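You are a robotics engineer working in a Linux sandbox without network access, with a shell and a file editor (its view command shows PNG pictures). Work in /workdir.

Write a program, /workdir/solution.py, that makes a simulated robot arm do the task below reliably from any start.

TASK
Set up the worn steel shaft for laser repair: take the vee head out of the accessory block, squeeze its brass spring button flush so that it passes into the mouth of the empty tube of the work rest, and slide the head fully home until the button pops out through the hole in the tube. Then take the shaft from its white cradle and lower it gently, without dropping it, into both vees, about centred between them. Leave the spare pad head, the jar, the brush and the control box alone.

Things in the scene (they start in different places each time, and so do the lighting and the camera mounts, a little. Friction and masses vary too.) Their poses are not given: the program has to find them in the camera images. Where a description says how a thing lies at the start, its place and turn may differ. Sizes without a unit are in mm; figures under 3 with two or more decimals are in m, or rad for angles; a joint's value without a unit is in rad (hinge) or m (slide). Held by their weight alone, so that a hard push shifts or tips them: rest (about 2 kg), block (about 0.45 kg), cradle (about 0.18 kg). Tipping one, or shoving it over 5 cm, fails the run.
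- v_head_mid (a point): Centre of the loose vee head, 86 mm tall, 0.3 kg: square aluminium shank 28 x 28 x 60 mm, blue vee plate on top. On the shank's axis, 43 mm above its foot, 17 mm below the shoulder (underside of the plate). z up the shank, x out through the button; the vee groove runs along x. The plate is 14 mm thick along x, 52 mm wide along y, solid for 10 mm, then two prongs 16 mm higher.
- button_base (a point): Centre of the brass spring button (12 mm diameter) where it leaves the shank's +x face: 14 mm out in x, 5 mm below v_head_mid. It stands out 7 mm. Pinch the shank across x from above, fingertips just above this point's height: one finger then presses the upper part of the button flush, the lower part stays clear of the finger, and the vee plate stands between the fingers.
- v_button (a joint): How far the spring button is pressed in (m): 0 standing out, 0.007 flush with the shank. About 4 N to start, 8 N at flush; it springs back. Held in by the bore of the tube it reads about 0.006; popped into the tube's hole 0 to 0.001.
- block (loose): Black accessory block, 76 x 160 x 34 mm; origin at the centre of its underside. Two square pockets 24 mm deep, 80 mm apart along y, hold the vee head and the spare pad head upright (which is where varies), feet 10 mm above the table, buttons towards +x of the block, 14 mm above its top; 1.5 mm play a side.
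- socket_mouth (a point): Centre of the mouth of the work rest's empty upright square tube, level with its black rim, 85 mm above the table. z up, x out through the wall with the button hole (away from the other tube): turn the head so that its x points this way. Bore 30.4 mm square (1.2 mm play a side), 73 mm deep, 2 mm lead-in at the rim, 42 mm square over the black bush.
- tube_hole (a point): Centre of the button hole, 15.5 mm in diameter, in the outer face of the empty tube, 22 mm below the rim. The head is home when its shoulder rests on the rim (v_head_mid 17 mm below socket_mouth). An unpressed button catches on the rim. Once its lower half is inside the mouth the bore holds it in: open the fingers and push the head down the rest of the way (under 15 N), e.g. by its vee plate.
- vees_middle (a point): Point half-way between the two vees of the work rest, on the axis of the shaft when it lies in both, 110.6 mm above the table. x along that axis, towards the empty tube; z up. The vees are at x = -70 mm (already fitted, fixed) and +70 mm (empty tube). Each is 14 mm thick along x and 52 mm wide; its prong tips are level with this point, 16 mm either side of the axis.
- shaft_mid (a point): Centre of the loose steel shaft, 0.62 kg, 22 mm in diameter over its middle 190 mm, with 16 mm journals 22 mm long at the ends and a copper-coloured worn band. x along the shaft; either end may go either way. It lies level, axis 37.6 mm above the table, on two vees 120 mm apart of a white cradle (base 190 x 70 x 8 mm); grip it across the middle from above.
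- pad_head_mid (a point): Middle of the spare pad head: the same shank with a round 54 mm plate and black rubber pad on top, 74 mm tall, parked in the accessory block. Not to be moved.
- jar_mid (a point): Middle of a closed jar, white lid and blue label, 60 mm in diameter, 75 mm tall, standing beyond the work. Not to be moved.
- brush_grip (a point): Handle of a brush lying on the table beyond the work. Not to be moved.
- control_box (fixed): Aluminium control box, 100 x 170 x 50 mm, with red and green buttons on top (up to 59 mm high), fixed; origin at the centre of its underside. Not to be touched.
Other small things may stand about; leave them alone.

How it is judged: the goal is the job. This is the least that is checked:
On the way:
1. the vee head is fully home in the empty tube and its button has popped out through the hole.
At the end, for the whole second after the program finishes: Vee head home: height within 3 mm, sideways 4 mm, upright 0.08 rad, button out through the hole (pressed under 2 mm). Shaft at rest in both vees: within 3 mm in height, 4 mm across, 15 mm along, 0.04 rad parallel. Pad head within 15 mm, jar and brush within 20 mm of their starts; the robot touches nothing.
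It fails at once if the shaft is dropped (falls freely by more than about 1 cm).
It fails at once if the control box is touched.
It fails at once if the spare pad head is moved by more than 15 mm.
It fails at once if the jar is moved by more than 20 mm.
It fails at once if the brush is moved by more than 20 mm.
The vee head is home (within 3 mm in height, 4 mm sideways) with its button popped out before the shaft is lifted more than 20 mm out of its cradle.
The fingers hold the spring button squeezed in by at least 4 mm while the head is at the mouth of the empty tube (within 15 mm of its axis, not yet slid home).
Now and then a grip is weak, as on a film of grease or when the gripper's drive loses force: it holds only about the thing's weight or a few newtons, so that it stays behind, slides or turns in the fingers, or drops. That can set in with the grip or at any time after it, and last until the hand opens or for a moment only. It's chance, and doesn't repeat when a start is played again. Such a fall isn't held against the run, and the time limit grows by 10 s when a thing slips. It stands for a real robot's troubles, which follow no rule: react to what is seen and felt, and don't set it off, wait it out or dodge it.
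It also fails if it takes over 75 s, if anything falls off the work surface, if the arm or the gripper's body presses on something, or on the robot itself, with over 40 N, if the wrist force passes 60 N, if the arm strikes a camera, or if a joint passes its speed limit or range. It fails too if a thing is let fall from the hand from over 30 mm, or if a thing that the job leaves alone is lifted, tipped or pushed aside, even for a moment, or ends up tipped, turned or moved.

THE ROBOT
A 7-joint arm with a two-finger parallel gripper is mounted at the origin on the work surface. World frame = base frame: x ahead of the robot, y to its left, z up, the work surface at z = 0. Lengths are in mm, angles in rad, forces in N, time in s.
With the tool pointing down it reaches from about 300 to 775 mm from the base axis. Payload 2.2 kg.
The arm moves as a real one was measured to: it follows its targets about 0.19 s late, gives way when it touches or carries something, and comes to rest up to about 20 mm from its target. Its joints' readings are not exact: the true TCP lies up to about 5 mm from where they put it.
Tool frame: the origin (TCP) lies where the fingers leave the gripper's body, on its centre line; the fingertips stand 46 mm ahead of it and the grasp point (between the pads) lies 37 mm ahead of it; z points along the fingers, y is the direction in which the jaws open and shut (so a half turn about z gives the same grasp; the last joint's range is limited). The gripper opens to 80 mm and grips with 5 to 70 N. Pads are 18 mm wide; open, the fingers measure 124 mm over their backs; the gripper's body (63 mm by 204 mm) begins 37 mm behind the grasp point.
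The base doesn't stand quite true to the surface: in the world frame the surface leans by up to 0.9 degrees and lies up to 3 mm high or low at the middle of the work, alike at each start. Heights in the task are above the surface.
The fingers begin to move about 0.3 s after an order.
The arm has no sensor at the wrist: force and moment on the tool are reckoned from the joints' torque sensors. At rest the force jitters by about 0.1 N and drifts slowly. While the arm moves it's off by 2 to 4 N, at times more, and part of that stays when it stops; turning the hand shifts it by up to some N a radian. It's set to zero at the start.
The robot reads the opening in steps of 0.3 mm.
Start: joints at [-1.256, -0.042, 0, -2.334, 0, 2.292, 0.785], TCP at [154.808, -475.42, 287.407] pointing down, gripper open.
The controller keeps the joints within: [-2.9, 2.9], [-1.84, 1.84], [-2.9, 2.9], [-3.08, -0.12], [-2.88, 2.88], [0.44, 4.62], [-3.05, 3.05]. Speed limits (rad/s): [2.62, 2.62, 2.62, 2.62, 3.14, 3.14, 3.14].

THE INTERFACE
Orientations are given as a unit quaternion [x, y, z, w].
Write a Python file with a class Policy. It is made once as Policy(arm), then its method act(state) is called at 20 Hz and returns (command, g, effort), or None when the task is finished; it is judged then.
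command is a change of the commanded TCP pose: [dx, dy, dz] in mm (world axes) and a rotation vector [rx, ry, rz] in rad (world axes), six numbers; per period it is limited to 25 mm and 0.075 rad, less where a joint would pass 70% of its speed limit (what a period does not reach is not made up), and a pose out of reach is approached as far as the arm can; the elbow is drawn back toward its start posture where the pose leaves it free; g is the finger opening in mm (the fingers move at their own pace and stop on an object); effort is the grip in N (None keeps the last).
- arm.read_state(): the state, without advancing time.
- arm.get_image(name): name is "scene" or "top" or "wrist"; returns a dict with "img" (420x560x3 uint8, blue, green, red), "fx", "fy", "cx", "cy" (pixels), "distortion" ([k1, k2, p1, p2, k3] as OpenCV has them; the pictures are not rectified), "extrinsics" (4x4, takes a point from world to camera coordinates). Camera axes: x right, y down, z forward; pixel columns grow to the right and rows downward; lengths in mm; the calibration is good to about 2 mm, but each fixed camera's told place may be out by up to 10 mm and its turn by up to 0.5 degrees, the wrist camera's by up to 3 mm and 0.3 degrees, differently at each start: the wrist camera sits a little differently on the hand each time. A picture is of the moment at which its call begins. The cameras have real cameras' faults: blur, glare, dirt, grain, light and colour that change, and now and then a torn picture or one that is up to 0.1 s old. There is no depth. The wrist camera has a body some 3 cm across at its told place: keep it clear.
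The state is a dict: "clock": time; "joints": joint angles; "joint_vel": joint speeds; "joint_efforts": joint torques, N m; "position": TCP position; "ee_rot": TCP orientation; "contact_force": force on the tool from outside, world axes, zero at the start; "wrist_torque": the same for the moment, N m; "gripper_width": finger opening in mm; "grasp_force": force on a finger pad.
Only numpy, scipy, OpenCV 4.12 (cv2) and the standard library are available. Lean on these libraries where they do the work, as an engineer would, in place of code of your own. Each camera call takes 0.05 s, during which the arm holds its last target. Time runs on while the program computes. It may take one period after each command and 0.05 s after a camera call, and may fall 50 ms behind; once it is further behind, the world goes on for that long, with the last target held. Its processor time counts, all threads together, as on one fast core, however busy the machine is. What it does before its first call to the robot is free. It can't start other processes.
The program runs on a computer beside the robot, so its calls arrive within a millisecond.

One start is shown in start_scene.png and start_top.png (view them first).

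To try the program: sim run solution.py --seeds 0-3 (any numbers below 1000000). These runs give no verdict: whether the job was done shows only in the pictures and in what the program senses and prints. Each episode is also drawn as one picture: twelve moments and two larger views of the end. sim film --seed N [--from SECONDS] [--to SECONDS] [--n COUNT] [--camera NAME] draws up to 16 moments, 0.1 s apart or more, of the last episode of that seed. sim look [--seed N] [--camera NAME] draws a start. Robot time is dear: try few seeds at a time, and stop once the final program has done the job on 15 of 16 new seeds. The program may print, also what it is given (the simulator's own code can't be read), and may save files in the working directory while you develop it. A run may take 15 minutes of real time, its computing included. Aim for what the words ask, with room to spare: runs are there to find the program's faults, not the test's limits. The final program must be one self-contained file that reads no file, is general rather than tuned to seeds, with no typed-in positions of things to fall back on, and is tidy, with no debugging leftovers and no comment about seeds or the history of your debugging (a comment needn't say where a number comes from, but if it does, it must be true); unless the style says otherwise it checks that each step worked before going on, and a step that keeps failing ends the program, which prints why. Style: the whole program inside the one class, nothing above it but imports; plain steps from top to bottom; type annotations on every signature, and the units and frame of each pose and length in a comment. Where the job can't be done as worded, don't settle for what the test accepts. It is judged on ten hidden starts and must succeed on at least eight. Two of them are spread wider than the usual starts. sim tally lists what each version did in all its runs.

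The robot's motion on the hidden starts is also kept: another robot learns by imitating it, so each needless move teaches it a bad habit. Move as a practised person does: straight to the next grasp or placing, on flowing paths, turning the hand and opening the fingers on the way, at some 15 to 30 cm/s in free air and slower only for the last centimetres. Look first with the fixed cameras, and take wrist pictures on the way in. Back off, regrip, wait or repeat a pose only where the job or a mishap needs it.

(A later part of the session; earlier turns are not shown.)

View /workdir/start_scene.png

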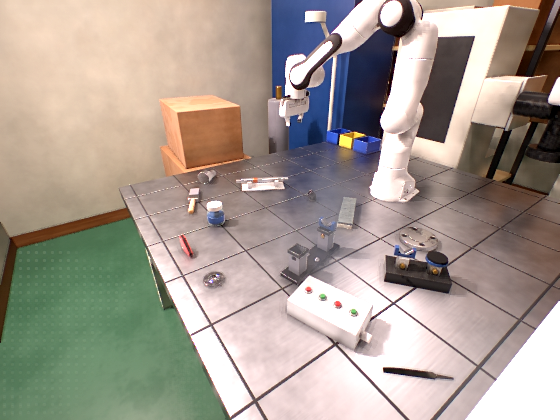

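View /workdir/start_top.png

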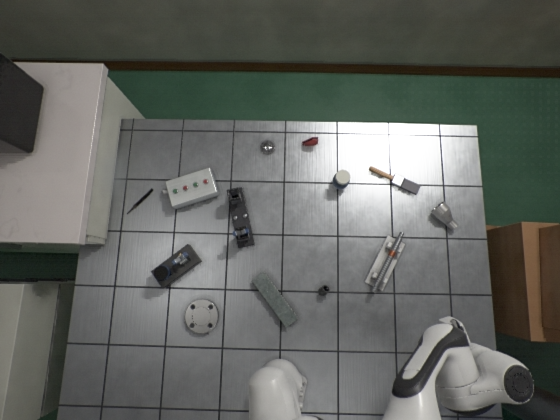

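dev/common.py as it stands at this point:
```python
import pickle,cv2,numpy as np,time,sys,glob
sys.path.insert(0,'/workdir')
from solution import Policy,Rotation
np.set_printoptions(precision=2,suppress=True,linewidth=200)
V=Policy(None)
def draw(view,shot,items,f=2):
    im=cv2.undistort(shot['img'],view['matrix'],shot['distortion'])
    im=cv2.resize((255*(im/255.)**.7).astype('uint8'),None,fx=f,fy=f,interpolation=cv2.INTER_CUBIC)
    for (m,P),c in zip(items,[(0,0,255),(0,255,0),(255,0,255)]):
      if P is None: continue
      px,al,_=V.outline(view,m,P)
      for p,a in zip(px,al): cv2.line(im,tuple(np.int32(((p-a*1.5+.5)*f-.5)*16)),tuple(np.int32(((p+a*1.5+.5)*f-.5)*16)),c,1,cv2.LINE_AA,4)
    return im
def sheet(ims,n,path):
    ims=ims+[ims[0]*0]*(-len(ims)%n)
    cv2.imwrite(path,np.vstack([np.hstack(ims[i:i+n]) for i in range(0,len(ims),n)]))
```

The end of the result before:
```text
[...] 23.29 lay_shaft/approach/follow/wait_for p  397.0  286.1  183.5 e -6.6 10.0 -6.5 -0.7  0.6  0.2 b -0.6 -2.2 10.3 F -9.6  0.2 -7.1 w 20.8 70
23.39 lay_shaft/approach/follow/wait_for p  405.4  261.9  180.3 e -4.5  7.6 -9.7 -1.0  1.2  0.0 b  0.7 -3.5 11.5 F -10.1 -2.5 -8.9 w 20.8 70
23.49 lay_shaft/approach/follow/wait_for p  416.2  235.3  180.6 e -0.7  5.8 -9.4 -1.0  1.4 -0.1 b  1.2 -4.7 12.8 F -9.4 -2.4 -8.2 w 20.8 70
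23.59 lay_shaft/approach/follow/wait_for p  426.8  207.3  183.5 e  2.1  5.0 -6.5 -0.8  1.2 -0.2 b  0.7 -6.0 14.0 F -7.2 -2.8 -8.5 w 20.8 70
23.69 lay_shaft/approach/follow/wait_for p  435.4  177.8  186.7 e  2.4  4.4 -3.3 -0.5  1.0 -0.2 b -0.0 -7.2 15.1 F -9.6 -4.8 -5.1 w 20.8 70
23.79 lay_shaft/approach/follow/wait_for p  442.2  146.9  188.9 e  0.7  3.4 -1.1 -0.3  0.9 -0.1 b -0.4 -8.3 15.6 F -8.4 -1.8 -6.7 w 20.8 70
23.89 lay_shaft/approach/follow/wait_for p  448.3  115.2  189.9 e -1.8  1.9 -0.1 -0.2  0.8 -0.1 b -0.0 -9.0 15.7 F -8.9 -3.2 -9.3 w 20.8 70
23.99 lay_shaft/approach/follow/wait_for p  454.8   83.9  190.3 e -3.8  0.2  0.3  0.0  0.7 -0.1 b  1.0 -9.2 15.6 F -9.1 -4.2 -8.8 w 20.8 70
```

```bash
cd /workdir; export OMP_NUM_THREADS=1 OPENBLAS_NUM_THREADS=1
cat > dev/kin.py <<'E'
import numpy as np
DH=[(0,.333,0),(0,0,-np.pi/2),(0,.316,np.pi/2),(.0825,0,np.pi/2),(-.0825,.384,-np.pi/2),(0,0,np.pi/2),(.088,0,np.pi/2)]
def frames(q):
    T=np.eye(4);F=[]
    for (a,d,al),t in zip(DH,q):
        c,s,ca,sa=np.cos(t),np.sin(t),np.cos(al),np.sin(al)
        T=T@np.array([[c,-s,0,a],[s*ca,c*ca,-sa,-d*sa],[s*sa,c*sa,ca,d*ca],[0,0,0,1]]);F.append(T)
    return F
c=np.cos(np.pi/4)
TOOL=np.array([[c,c,0,0],[-c,c,0,0],[0,0,1,.107+.066],[0,0,0,1]])
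def fk(q):
    F=frames(q);T=F[-1]@TOOL
    A=np.array([f[:3,2] for f in F]);O=np.array([f[:3,3] for f in F])
    return T,np.vstack([np.cross(A,T[:3,3]-O).T,A.T])
E
cat > dev/id.py <<'E'
from common import *
from kin import *
R=Rotation
log,pics=pickle.load(open('data/survey.pkl','rb'))
A=[(st['clock'],st['joints'],st['joint_vel'],p,R.from_quat(q),st) for st,p,q in log]
T,J=fk(A[0][1]);print(T[:3,3]*1000-A[0][5]['position'],(R.from_matrix(T[:3,:3])*R.from_quat(A[0][5]['ee_rot']).inv()).as_rotvec())
T,J=fk(A[500][1]);print(T[:3,3]*1000-A[500][5]['position'])
np.set_printoptions(precision=1)
for a in A[:560:4]:
    T,J=fk(a[1]);e=np.r_[(a[3]-a[5]['position'])/1000,(a[4]*R.from_quat(a[5]['ee_rot']).inv()).as_rotvec()]
    print('%.2f'%a[0],' '.join('%6.0f'%x for x in a[2]*1000),'|',' '.join('%6.1f'%x for x in np.linalg.pinv(J)@e*1000),'| q3 %.3f q5 %.3f'%(a[1][2],a[1][4]))
E
python3 dev/id.py
cat > dev/t5.py <<'E'
from common import *
log,shots,_=load(0)
V.camera_shift=shots[31][4];print(V.camera_shift)
P=V.pose((573,-45,85),.1);V.held=V.pose((0,0,43),-np.pi/2)@np.diag([1.,-1,-1,1]);ims=[]
for i in range(31,48):
    t,c,shot,tool,sh=shots[i];v=V.prepare(c,shot,tool)
    r=V.locate(v,'rest',P,22 if i==31 else 7);s=V.score
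    if r is not None:P=r
    V.held=V.locate_in_hand(v,'head')
    print(i,t,tool[:3,3],round(s,2),P[:3,3],np.degrees(Rotation.from_matrix(P[:3,:3]).as_euler('ZYX')),round(V.score,2),V.held[:3,3],np.degrees(Rotation.from_matrix(V.held[:3,:3]@np.round(V.held[:3,:3]).T).as_rotvec()))
    if i in(31,35,40,47): ims.append(draw(v,shot,[('rest',P),('head',tool@V.held)],1.8))
sheet(ims,2,'pics/z.png')
E
python3 dev/t5.py
```

View /workdir/pics/z.png

```text
[-0. -0.  0.] [ 0. -0.  0.]
[ 0. -0. -0.]
0.00     -1     -0     -1     -0      1      1      0 |    0.7   -0.7    0.7   -1.0    0.0    0.3    0.7 | q3 0.000 q5 -0.000
0.25      3     -0     -0     -4      1     -0     -1 |   16.2  -16.8   16.7  -23.5    1.0    6.9   15.2 | q3 0.000 q5 0.000
0.45     98      1     96    -60     -0      0      1 |   40.8  -48.4   42.5  -62.2    3.9   20.2   46.0 | q3 0.007 q5 0.000
0.65    217    -69    204   -147      0     48    192 |   58.0  -75.5   60.4  -89.3   12.4   32.2   72.0 | q3 0.038 q5 0.000
0.85    303   -125    266   -181     42     62    275 |   68.9  -72.7   71.9  -84.8   22.8   33.8   80.6 | q3 0.085 q5 0.003
1.05    357    -75    293   -122     50     64    324 |   74.7  -46.8   78.9  -56.5   25.8   31.0   87.3 | q3 0.141 q5 0.013
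1.25    381      2    285    -22     19     52    355 |   73.3  -11.4   79.1  -17.8   21.1   25.2   90.6 | q3 0.198 q5 0.021
1.45    375     19    244      1     -0     70    345 |   63.6   36.3   72.0   29.0    8.5   17.5   89.3 | q3 0.252 q5 0.022
1.65    341    156    165    141      1     30    286 |   47.2   72.7   57.1   70.2  -14.4    5.3   83.9 | q3 0.293 q5 0.022
1.85    285    223     63    221    -52      1    214 |   30.0   71.6   35.2   72.1  -34.3    0.1   71.3 | q3 0.315 q5 0.020
2.05    183    172      1    163    -51      0    122 |   11.5   41.7   10.7   45.7  -28.6   -3.3   44.4 | q3 0.319 q5 0.007
2.25     78     52    -54     46     -3     -1      8 |    1.7   19.3   -0.5   26.0  -23.5   -4.2   31.1 | q3 0.317 q5 0.002
2.45     88     -1   -105      3      1      0     -0 |    2.7   15.3    0.4   22.4  -22.1   -4.2   30.1 | q3 0.299 q5 0.002
2.65     97     -0    -96      0     -0     -1      0 |    3.3   15.0    1.1   22.0  -20.7   -4.2   29.1 | q3 0.279 q5 0.002
2.85     91     -0    -90     -0      0      1      0 |    3.0   14.8    0.9   21.9  -19.4   -4.2   28.1 | q3 0.260 q5 0.002
3.05     83     -1    -84      0      1     -0     -0 |    2.9   14.6    0.9   21.8  -18.2   -4.2   27.2 | q3 0.243 q5 0.002
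3.25     78     -1    -79      1      0      1      0 |    2.9   16.5    0.9   20.8  -17.7   -1.2   26.9 | q3 0.226 q5 0.002
3.50     63     29    -62     -0     -1     12      1 |    3.4   53.6    0.4    3.7  -27.7   53.1   33.7 | q3 0.210 q5 0.002
3.70     73    242    -77    -26    -55    272     23 |    5.2   79.9   -1.9  -13.9  -37.8   95.3   42.4 | q3 0.196 q5 -0.002
3.90     71    315    -81    -42    -61    311     36 |    7.8   42.4   -4.3   -3.6  -30.3   51.5   39.3 | q3 0.180 q5 -0.015
4.10     60     92    -61      1      1     73      1 |    8.7   -1.1   -4.2   -0.1  -22.7   12.9   35.2 | q3 0.165 q5 -0.020
4.30     55      2    -51     -1      0     11      1 |    8.1   -5.2   -3.9   -0.1  -19.9    8.4   33.3 | q3 0.154 q5 -0.020
4.50     50     -0    -50     -0     -1      1      0 |    7.3   -5.4   -3.6   -0.1  -17.3    7.7   31.4 | q3 0.144 q5 -0.020
4.70     45     -0    -45     -0     -0      2      0 |    6.8   -5.6   -3.0   -0.1  -14.9    7.4   29.7 | q3 0.135 q5 -0.020
4.90     43     -1    -43      0      1      1     -1 |    6.4   -5.8   -2.5   -0.1  -12.6    7.3   28.1 | q3 0.126 q5 -0.020
5.10     40     -0    -40     -1      0     -1     -0 |    6.0   -4.2   -2.2   -0.4  -10.9    9.0   26.8 | q3 0.118 q5 -0.020
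5.35     34     -0    -35     -0      1     16     -0 |    6.7   26.1   -3.6   -4.7  -14.7   42.8   29.3 | q3 0.109 q5 -0.020
5.55     43    134    -44    -31      0    183     -1 |    8.2   55.9   -5.7   -6.9  -20.0   69.5   32.9 | q3 0.101 q5 -0.020
5.75     39    222    -43     -8     -1    206      0 |   10.0   32.7   -7.1    0.2  -19.5   40.2   32.6 | q3 0.092 q5 -0.020
5.95     30     66    -30      0     -0     53      1 |   10.6    1.7   -6.9    1.1  -16.4   13.2   30.6 | q3 0.085 q5 -0.020
6.15     27      1    -24     -1     -0      9     -0 |   10.0   -1.3   -6.3    1.1  -14.2    9.8   29.1 | q3 0.079 q5 -0.020
6.35     25     -0    -24     -0     -1      2      0 |    9.1   -1.4   -5.7    1.1  -12.2    9.3   27.7 | q3 0.075 q5 -0.020
6.55     23     -1    -22     -0     -0      1     -0 |    8.5   -1.5   -5.0    1.1  -10.4    9.2   26.4 | q3 0.070 q5 -0.020
6.75     20      1    -21      1      1      1      0 |    8.0   -1.5   -4.3    1.1   -8.7    9.1   25.2 | q3 0.066 q5 -0.020
6.95     20     -1    -18     -1      1      2     -0 |    6.8   -1.8   -3.1    1.1   -7.4    8.7   19.8 | q3 0.062 q5 -0.020
7.20     10     -0     -1     -0     -1     -0      0 |   -8.1   -7.5   10.9    1.2  -12.9    2.5  -74.6 | q3 0.059 q5 -0.020
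7.40     -1     -0     -1      1      1      0   -598 |  -30.5  -19.1   30.9    1.4  -22.4  -10.0 -215.7 | q3 0.059 q5 -0.020
7.60    -13    -27     35      1     -8     -1  -1058 |  -45.0  -32.9   44.0    1.5  -27.0  -26.2 -306.3 | q3 0.060 q5 -0.021
7.80   -124    -65    129     -0    -20      1  -1337 |  -53.3  -39.4   48.3    2.4  -26.0  -44.4 -355.4 | q3 0.079 q5 -0.024
8.00   -137    -76    129      1     -9    -54  -1444 |  -50.8  -40.7   46.8    4.0  -22.7  -59.6 -357.0 | q3 0.106 q5 -0.027
8.20   -102    -81    100     -1     -1    -82  -1347 |  -40.0  -37.3   37.6    5.9  -20.9  -59.8 -311.6 | q3 0.129 q5 -0.028
8.40    -52    -66     54      1      1    -70  -1066 |  -25.8  -30.6   23.8    7.2  -18.2  -53.3 -222.4 | q3 0.144 q5 -0.028
8.60     -0    -39      0     -0     -0    -40   -603 |   -9.5  -22.2    7.7    7.3  -14.8  -43.5  -93.2 | q3 0.149 q5 -0.028
8.80     -1     -4     -2     -0     -1     -6   -128 |   -2.0  -18.2    0.4    7.2  -13.1  -38.6  -27.6 | q3 0.149 q5 -0.028
9.00     -0      0      1     -0     -0     -0    -23 |   -0.7  -18.1   -0.9    7.2  -12.9  -38.1  -15.6 | q3 0.149 q5 -0.028
9.20      0      1     -0      2      0     -0     -7 |   -0.4  -18.1   -1.2    7.2  -12.8  -38.0  -13.1 | q3 0.149 q5 -0.028
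9.40     21      0    -32     -0      0     -1    -10 |    0.4  -18.2   -0.6    7.2  -12.3  -37.9  -11.6 | q3 0.147 q5 -0.028
9.60     44      0    -45      0     -0     -0     -3 |    0.6  -18.4    0.2    7.2  -10.3  -37.8  -11.8 | q3 0.139 q5 -0.028
9.80     45      0    -42      1     -1      1     -1 |   -0.6  -18.5    1.1    7.1   -8.1  -37.8  -17.5 | q3 0.130 q5 -0.028
10.05     22     -1    -22     -1      1      1   -151 |  -10.7  -17.0   10.9    7.1   -8.2  -36.6 -106.5 | q3 0.122 q5 -0.028
10.25      0     -1     -1     -0     -0      0   -639 |  -23.4  -13.9   23.0    7.0  -11.2  -33.9 -221.4 | q3 0.121 q5 -0.028
10.45      0      1     -1     -1     -1      0  -1058 |  -32.4  -10.0   31.8    6.7  -14.0  -30.2 -305.2 | q3 0.121 q5 -0.028
10.65     -0      0     -0     -0     -0     -4  -1314 |  -37.0   -5.8   36.1    6.3  -16.0  -25.5 -348.0 | q3 0.121 q5 -0.028
10.85    -36     -1     47     -0     -0     -6  -1390 |  -37.3   -1.7   35.2    6.0  -17.8  -20.3 -348.4 | q3 0.123 q5 -0.028
11.05    -64      1     64      0     -0     -7  -1303 |  -32.4    1.8   29.0    5.8  -21.2  -15.9 -303.9 | q3 0.136 q5 -0.028
11.25    -42     12     39      1    -14      0  -1027 |  -22.2    2.9   19.3    5.5  -22.3  -13.0 -215.6 | q3 0.146 q5 -0.028
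11.45     -0     10     -1      0     -3     -1   -579 |   -8.6    0.6    6.2    5.0  -18.5  -11.5  -90.7 | q3 0.150 q5 -0.031
11.65     -0      1      0     -1      0      0   -125 |   -1.6   -0.9   -0.7    4.8  -16.5  -11.1  -27.4 | q3 0.150 q5 -0.031
11.85      1      0      0      1     -0     -1    -24 |   -0.3   -0.9   -2.0    4.8  -16.1  -11.0  -15.8 | q3 0.150 q5 -0.031
12.05      1      1     -1      0      0      1     -8 |    0.0   -0.9   -2.2    4.8  -16.0  -11.0  -13.2 | q3 0.150 q5 -0.031
12.25     26     -1    -34      2      1     -1    -10 |    0.7   -1.0   -1.6    4.8  -15.4  -10.9  -11.7 | q3 0.147 q5 -0.031
12.45     44      0    -42     -0      0     -0     -4 |    0.7   -1.2   -0.7    4.7  -12.9  -10.8  -12.1 | q3 0.139 q5 -0.031
12.65     44      1    -43     -0      0     -1     -2 |    1.5   -1.6    0.2    5.2  -10.4  -11.4   -8.8 | q3 0.130 q5 -0.031
12.90     57     -0    -27      1     -1     -0      1 |   32.0   -5.0    8.4   14.9   -9.5  -24.1   90.5 | q3 0.121 q5 -0.031
13.10    238     -1      0     35     -0    -30    569 |   74.8   -8.3   17.7   37.0  -10.8  -49.8  236.5 | q3 0.119 q5 -0.031
13.30    419     -1      2    164      0   -150   1007 |   91.1    0.8   20.7   62.7  -12.5  -67.9  298.5 | q3 0.119 q5 -0.031
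13.50    411      6     38    231     -0   -201   1114 |   84.4   24.3   16.6   85.9  -16.2  -71.8  290.9 | q3 0.123 q5 -0.031
13.70    349     81     12    275     -1   -180    948 |   61.8   41.5    7.2   90.9  -18.6  -63.9  222.3 | q3 0.129 q5 -0.031
13.90    206    105      1    216      0   -113    552 |   25.7   31.3   -3.1   59.7  -15.0  -44.2  100.3 | q3 0.129 q5 -0.031
14.10     20     48     -0     57      1    -19     92 |    7.3   16.2   -6.8   33.7  -12.5  -32.5   38.1 | q3 0.129 q5 -0.031
14.30     10      9    -36      6     -1      1     -1 |    8.2   11.2   -4.5   29.2  -11.8  -31.5   32.8 | q3 0.125 q5 -0.031
14.50     38      0    -37      3     -0     -0     -0 |    8.8   10.5   -2.8   28.7   -9.7  -31.4   31.3 | q3 0.118 q5 -0.031
14.70     39     -0    -36      1      1      1      0 |    7.7   10.4   -2.5   28.4   -7.1  -31.3   29.5 | q3 0.110 q5 -0.031
14.90     34      0    -35      0      1      1      0 |    6.9   10.2   -2.0   28.3   -4.8  -31.3   27.9 | q3 0.103 q5 -0.031
15.10     31      1    -32      1     -0     -1      0 |    6.5   12.0   -1.5   27.6   -2.9  -28.9   26.5 | q3 0.097 q5 -0.031
15.35     25     24    -26      0     -1     -0     -0 |    7.2   45.4   -2.8   17.5   -5.9   15.4   28.6 | q3 0.090 q5 -0.031
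15.55     33    186    -34      0      0    110      1 |    8.3   72.4   -4.7    7.1   -9.8   69.1   31.1 | q3 0.084 q5 -0.031
15.75     31    271    -36     -1     -1    237     -0 |    9.1   40.7   -5.3    8.9   -8.5   44.0   30.1 | q3 0.077 q5 -0.031
15.95     21     77    -25     -0      0     61     -1 |    9.1    3.6   -4.5    9.9   -5.5   12.2   28.1 | q3 0.071 q5 -0.031
16.15     19     -1    -18      4     -0      1     -1 |    8.4    0.4   -3.8    9.3   -3.7    8.9   26.9 | q3 0.067 q5 -0.031
16.35     19      0    -19     -1     -1     -0     -0 |    7.6    0.4   -3.3    8.8   -2.0    8.8   25.7 | q3 0.063 q5 -0.031
16.55     17     -1    -17     -1      4      0     -1 |    7.0    0.3   -2.7    8.8   -0.6    8.7   24.6 | q3 0.059 q5 -0.031
16.75     17      0    -16     -0      7      0      1 |    6.6    0.2   -2.4    8.7   -0.3    8.7   23.5 | q3 0.056 q5 -0.029
16.95     16      0    -14      1      7     -1     -1 |    6.9   -0.5   -2.9    8.0    0.4    8.7   26.5 | q3 0.053 q5 -0.028
17.20     28      0    -34     -0     39      1     95 |   19.9  -16.4  -17.2   -7.8    9.6    9.1  112.5 | q3 0.049 q5 -0.025
17.40     95     -5   -108     -1     60      0    598 |   37.5  -48.1  -35.9  -39.6   21.2    9.8  225.7 | q3 0.035 q5 -0.015
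17.60    147    -99   -161    -83     73      0   1025 |   49.5  -81.4  -49.3  -76.2   28.3    9.3  307.1 | q3 0.008 q5 -0.001
17.80    159   -208   -176   -193     50     -0   1302 |   52.9  -95.0  -53.6  -89.9   27.5    5.5  350.6 | q3 -0.027 q5 0.011
18.00    137   -242   -158   -225     14      0   1411 |   47.6  -93.8  -48.7  -86.5   21.1   -1.2  353.9 | q3 -0.061 q5 0.018
18.20     91   -230   -112   -211      0      0   1328 |   36.3  -84.6  -36.8  -74.1   13.2   -8.4  314.1 | q3 -0.088 q5 0.018
18.40     38   -190    -56   -173     -0      1   1053 |   22.8  -68.1  -22.1  -55.5    4.7  -13.4  229.7 | q3 -0.105 q5 0.018
18.60      0   -120    -10   -107      1     -0    594 |   10.0  -43.7   -7.3  -31.9   -0.4  -15.1  103.4 | q3 -0.110 q5 0.018
18.80      1    -30     -1    -31     -0      1    126 |    4.6  -28.9   -1.6  -18.0   -1.6  -15.3   38.3 | q3 -0.111 q5 0.018
19.00      1     -1     -0     -3      1     -0     21 |    3.8  -27.2   -0.7  -15.5   -1.7  -15.4   26.8 | q3 -0.111 q5 0.018
19.20      0      1     -0     -0     -1     -0      4 |    3.6  -27.2   -0.6  -15.3   -1.7  -15.3   24.7 | q3 -0.111 q5 0.018
19.40     -1     -0     -0     -0     -1      0      2 |    3.6  -27.2   -0.5  -15.3   -1.7  -15.3   24.1 | q3 -0.111 q5 0.018
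19.60      1     -0      6      0     -0     -1      4 |    3.4  -27.2   -0.6  -15.3   -1.7  -15.3   23.6 | q3 -0.110 q5 0.018
19.80    -24     -0     27     -0     -1      1      3 |    3.2  -26.7   -1.5  -14.7   -2.0  -15.4   27.4 | q3 -0.107 q5 0.018
20.05    -17     -1     18      1      0     -2    155 |   10.3  -13.6   -6.7   -0.7   -0.0  -16.4  119.3 | q3 -0.101 q5 0.018
20.25      0      0     11     -0     -0     -0    666 |   19.5   12.8  -13.1   27.6    4.6  -18.5  238.5 | q3 -0.099 q5 0.018
20.45      1     19      5     46      1      1   1096 |   26.5   47.3  -17.0   62.9    9.7  -21.3  325.2 | q3 -0.097 q5 0.018
20.65     10    144     -1    162      1     -0   1364 |   34.4   69.5  -20.5   83.2   14.6  -25.7  370.4 | q3 -0.097 q5 0.018
20.85     67    204    -21    209      1     -0   1470 |   38.4   70.3  -26.8   87.8   22.4  -32.9  364.9 | q3 -0.097 q5 0.018
21.05    108    196    -84    205     53     -0   1331 |   36.0   60.5  -28.7   82.8   28.5  -40.2  313.0 | q3 -0.110 q5 0.024
21.25     80    157    -68    177     51    -30   1044 |   27.3   45.0  -22.0   68.7   27.7  -42.5  221.6 | q3 -0.125 q5 0.035
21.45     24     97    -16    113     18    -25    596 |   10.4   24.2   -7.2   45.4   21.3  -37.3   92.9 | q3 -0.134 q5 0.042
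21.65     -1     25     -1     31     -0     -8    128 |    1.2   11.9    1.3   31.3   17.6  -33.5   28.1 | q3 -0.135 q5 0.043
21.85     -1     -1      0      2      1     -4     25 |   -0.5   10.4    3.0   29.0   17.0  -32.4   16.1 | q3 -0.135 q5 0.043
22.05      1      2     -0      0     -1     -1      8 |   -1.0   10.4    3.4   28.8   16.8  -32.2   13.3 | q3 -0.135 q5 0.043
22.25      0      0      6      1      1     -0      8 |   -1.3   10.4    3.5   28.8   16.7  -32.2   11.9 | q3 -0.134 q5 0.043
22.45    -26      0     33      0     -0     -0      8 |   -2.1   10.2    2.4   28.7   15.3  -32.1   10.7 | q3 -0.130 q5 0.043
22.65    -38      1     36      1     -0     -1      2 |   -0.9    9.0    2.1   27.2   11.9  -31.6   10.3 | q3 -0.123 q5 0.043
22.90    -22     -1     52     -0      1     -0      0 |   11.0  -14.6   15.9   -4.2   -1.8  -22.7  -19.1 | q3 -0.115 q5 0.043
23.10     -0      0    189    -17    -86      2    -58 |   23.9  -61.3   37.9  -65.9  -21.1   -5.0  -81.1 | q3 -0.092 q5 0.037
23.30     61   -135    260   -203    -89      1   -338 |   34.8 -106.5   56.7 -118.1  -32.0   13.1 -123.2 | q3 -0.044 q5 0.020
23.50    190   -264    283   -298    -69      2   -455 |   44.0 -116.5   70.6 -128.3  -32.2   22.5 -145.4 | q3 0.009 q5 0.004
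23.70    266   -263    305   -279    -34      0   -521 |   50.5 -100.6   77.3 -107.0  -25.4   20.8 -157.7 | q3 0.068 q5 -0.007
23.90    312   -190    295   -182    -10     -1   -544 |   54.6  -74.0   76.7  -70.1  -19.3   10.8 -157.2 | q3 0.128 q5 -0.011
24.10    331    -95    257    -65    -11     -0   -514 |   52.6  -45.4   68.9  -31.2  -18.0   -3.8 -144.4 | q3 0.182 q5 -0.012
24.30    314    -24    189     -0    -24     -1   -445 |   43.0  -22.0   54.5    0.0  -19.7  -19.0 -120.9 | q3 0.227 q5 -0.016
24.50    265      0    104     20    -31     -0   -337 |   27.4   -5.3   34.4   24.5  -19.5  -30.5  -87.8 | q3 0.256 q5 -0.021
24.70    187     -1      1     41    -14      0   -198 |    7.3   -0.1   10.4   25.8  -14.2  -33.8  -47.2 | q3 0.266 q5 -0.026
24.90     34      1     -4      6      0     -2    -56 |   -1.8   -0.1   -0.9   21.1  -11.8  -33.8  -25.6 | q3 0.266 q5 -0.027
25.10     64     -0    -83     -3     -1      1    -29 |   -1.0   -0.4   -0.6   20.8  -10.2  -33.7  -18.5 | q3 0.255 q5 -0.027
25.30     80      0    -81      2      0     -0     -6 |   -0.1   -0.8    0.5   20.8   -7.8  -33.6  -17.2 | q3 0.238 q5 -0.027
25.50     78     -0    -76      0      0      0     -0 |   -0.6   -1.1    0.6   20.5   -5.4  -33.5  -18.6 | q3 0.223 q5 -0.027
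25.70     72     -0    -71     -1     -0      0     -3 |   -0.9   -1.4    0.7   20.3   -3.2  -33.5  -19.8 | q3 0.208 q5 -0.027
25.90     66     -0    -67      2     -0     -1     -2 |   -0.9    1.1    0.9   19.4   -2.0  -30.0  -20.1 | q3 0.194 q5 -0.027
26.15     56      7    -56     -0     -1      1     -0 |    0.4   51.5   -1.7    6.4  -15.9   32.7  -10.0 | q3 0.180 q5 -0.027
26.35     72    248    -77    -18    -28    237      1 |    2.7   98.4   -5.7   -6.1  -32.9  102.3    2.3 | q3 0.167 q5 -0.027
26.55     66    392    -89    -11    -59    351      1 |    5.0   57.7   -6.5    4.5  -26.7   57.6    5.9 | q3 0.149 q5 -0.039
26.75     51    121    -53      0      0     95     -0 |    5.4    3.0   -3.7    6.8  -17.6   10.3    3.4 | q3 0.135 q5 -0.044
26.95     47      1    -39      1      0     10      0 |    4.0   -2.6   -2.7    6.6  -13.9    4.6    0.8 | q3 0.126 q5 -0.044
27.15     40      0    -39     -0      0      2      1 |    2.5   -2.8   -1.8    6.6  -10.6    3.8   -1.5 | q3 0.118 q5 -0.044
27.35     37     -0    -36      0     -0      0      1 |    1.5   -3.0   -0.6    6.5   -7.6    3.5   -3.7 | q3 0.110 q5 -0.044
27.55     35      0    -33     -1     -0      1      1 |    0.6   -3.2    0.4    6.5   -4.7    3.4   -5.7 | q3 0.103 q5 -0.044
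27.75     32     -1    -31      1      0     -1     -1 |   -0.2   -1.2    1.1    6.5   -2.5    5.4   -7.3 | q3 0.096 q5 -0.044
28.00     29     -1    -31     -1     -0     16      1 |    1.2   36.9   -1.4    7.0   -7.3   42.2   -3.9 | q3 0.090 q5 -0.044
28.20     42    168    -44     -0     -1    187      0 |    3.3   74.3   -4.6    9.1  -13.4   71.9    0.5 | q3 0.082 q5 -0.044
28.40     39    263    -46      0     -1    239     -0 |    3.7   45.6   -4.2   13.9  -11.7   39.2   -0.7 | q3 0.073 q5 -0.044
[ 1.11 -1.09  0.29]
31 8.6 [ 504.8  -148.    231.54] 0.23 [573. -45.  85.] [5.73 0.   0.  ] 0.4 [-4.22  0.72 45.1 ] [-0.19 -1.41 -0.1 ]
32 8.7 [ 520.24 -115.76  233.64] 0.26 [573. -45.  85.] [5.73 0.   0.  ] 0.53 [-5.73  0.8  45.9 ] [-0.43  0.24 -0.26]
33 8.8 [533.8  -89.48 232.36] 0.27 [573. -45.  85.] [5.73 0.   0.  ] 0.52 [-5.84  0.87 46.19] [-0.48  0.26 -0.35]
34 8.9 [545.86 -70.81 229.48] 0.28 [573. -45.  85.] [5.73 0.   0.  ] 0.54 [-5.78  0.89 46.25] [-0.45  0.37 -0.4 ]
35 9.0583 [564.53 -48.76 225.35] 0.28 [573. -45.  85.] [5.73 0.   0.  ] 0.56 [-5.66  0.93 46.29] [-0.41  0.51 -0.48]
36 9.1583 [572.6  -39.68 223.29] 0.41 [568.09 -50.18  88.17] [ 5.83 -0.44 -0.28] 0.57 [-5.87  0.95 46.09] [-0.4   0.12 -0.55]
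37 9.3417 [577.72 -35.83 222.3 ] 0.56 [568.53 -50.74  88.5 ] [ 5.67 -0.27 -0.06] 0.62 [-5.81  0.95 46.  ] [-0.38  0.11 -0.6 ]
38 9.4417 [577.83 -37.49 222.55] 0.53 [568.48 -50.6   88.44] [ 5.72 -0.28 -0.07] 0.6 [-5.78  0.95 45.96] [-0.36  0.09 -0.65]
39 9.5917 [577.42 -42.84 222.36] 0.48 [568.5  -50.54  88.35] [ 5.77 -0.27 -0.01] 0.54 [-5.27  0.94 46.33] [-0.3   1.01 -0.71]
40 9.6917 [576.51 -46.9  221.64] 0.48 [568.4  -50.17  88.21] [ 5.93 -0.26 -0.06] 0.6 [-5.6   0.92 46.2 ] [-0.25  0.5  -0.75]
41 9.7917 [573.73 -50.8  217.96] 0.45 [568.38 -50.78  88.08] [ 5.8  -0.27  0.28] 0.61 [-5.58  0.91 46.22] [-0.22  0.52 -0.77]
42 9.8917 [570.55 -53.98 209.33] 0.46 [568.42 -50.47  88.39] [ 5.83 -0.36 -0.02] 0.62 [-5.5   0.9  46.13] [-0.18  0.54 -0.82]
43 9.9917 [568.22 -55.51 198.22] 0.51 [568.49 -50.47  88.4 ] [ 5.73 -0.34 -0.38] 0.64 [-5.52  0.92 46.17] [-0.16  0.53 -0.85]
44 10.0917 [567.45 -55.5  188.47] 0.54 [568.48 -50.5   88.68] [ 5.69 -0.29 -0.42] 0.67 [-5.56  0.91 46.19] [-0.14  0.51 -0.87]
45 10.1917 [567.78 -55.3  182.66] 0.54 [568.48 -50.51  88.78] [ 5.71 -0.31 -0.38] 0.66 [-5.52  0.91 46.07] [-0.15  0.46 -0.86]
46 10.2917 [568.04 -55.26 181.31] 0.53 [568.44 -50.49  88.72] [ 5.71 -0.31 -0.38] 0.66 [-5.52  0.91 46.06] [-0.17  0.44 -0.85]
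47 10.3917 [568.66 -55.34 181.79] 0.54 [568.45 -50.51  88.81] [ 5.68 -0.29 -0.41] 0.66 [-5.53  0.89 46.04] [-0.16  0.43 -0.85]
```

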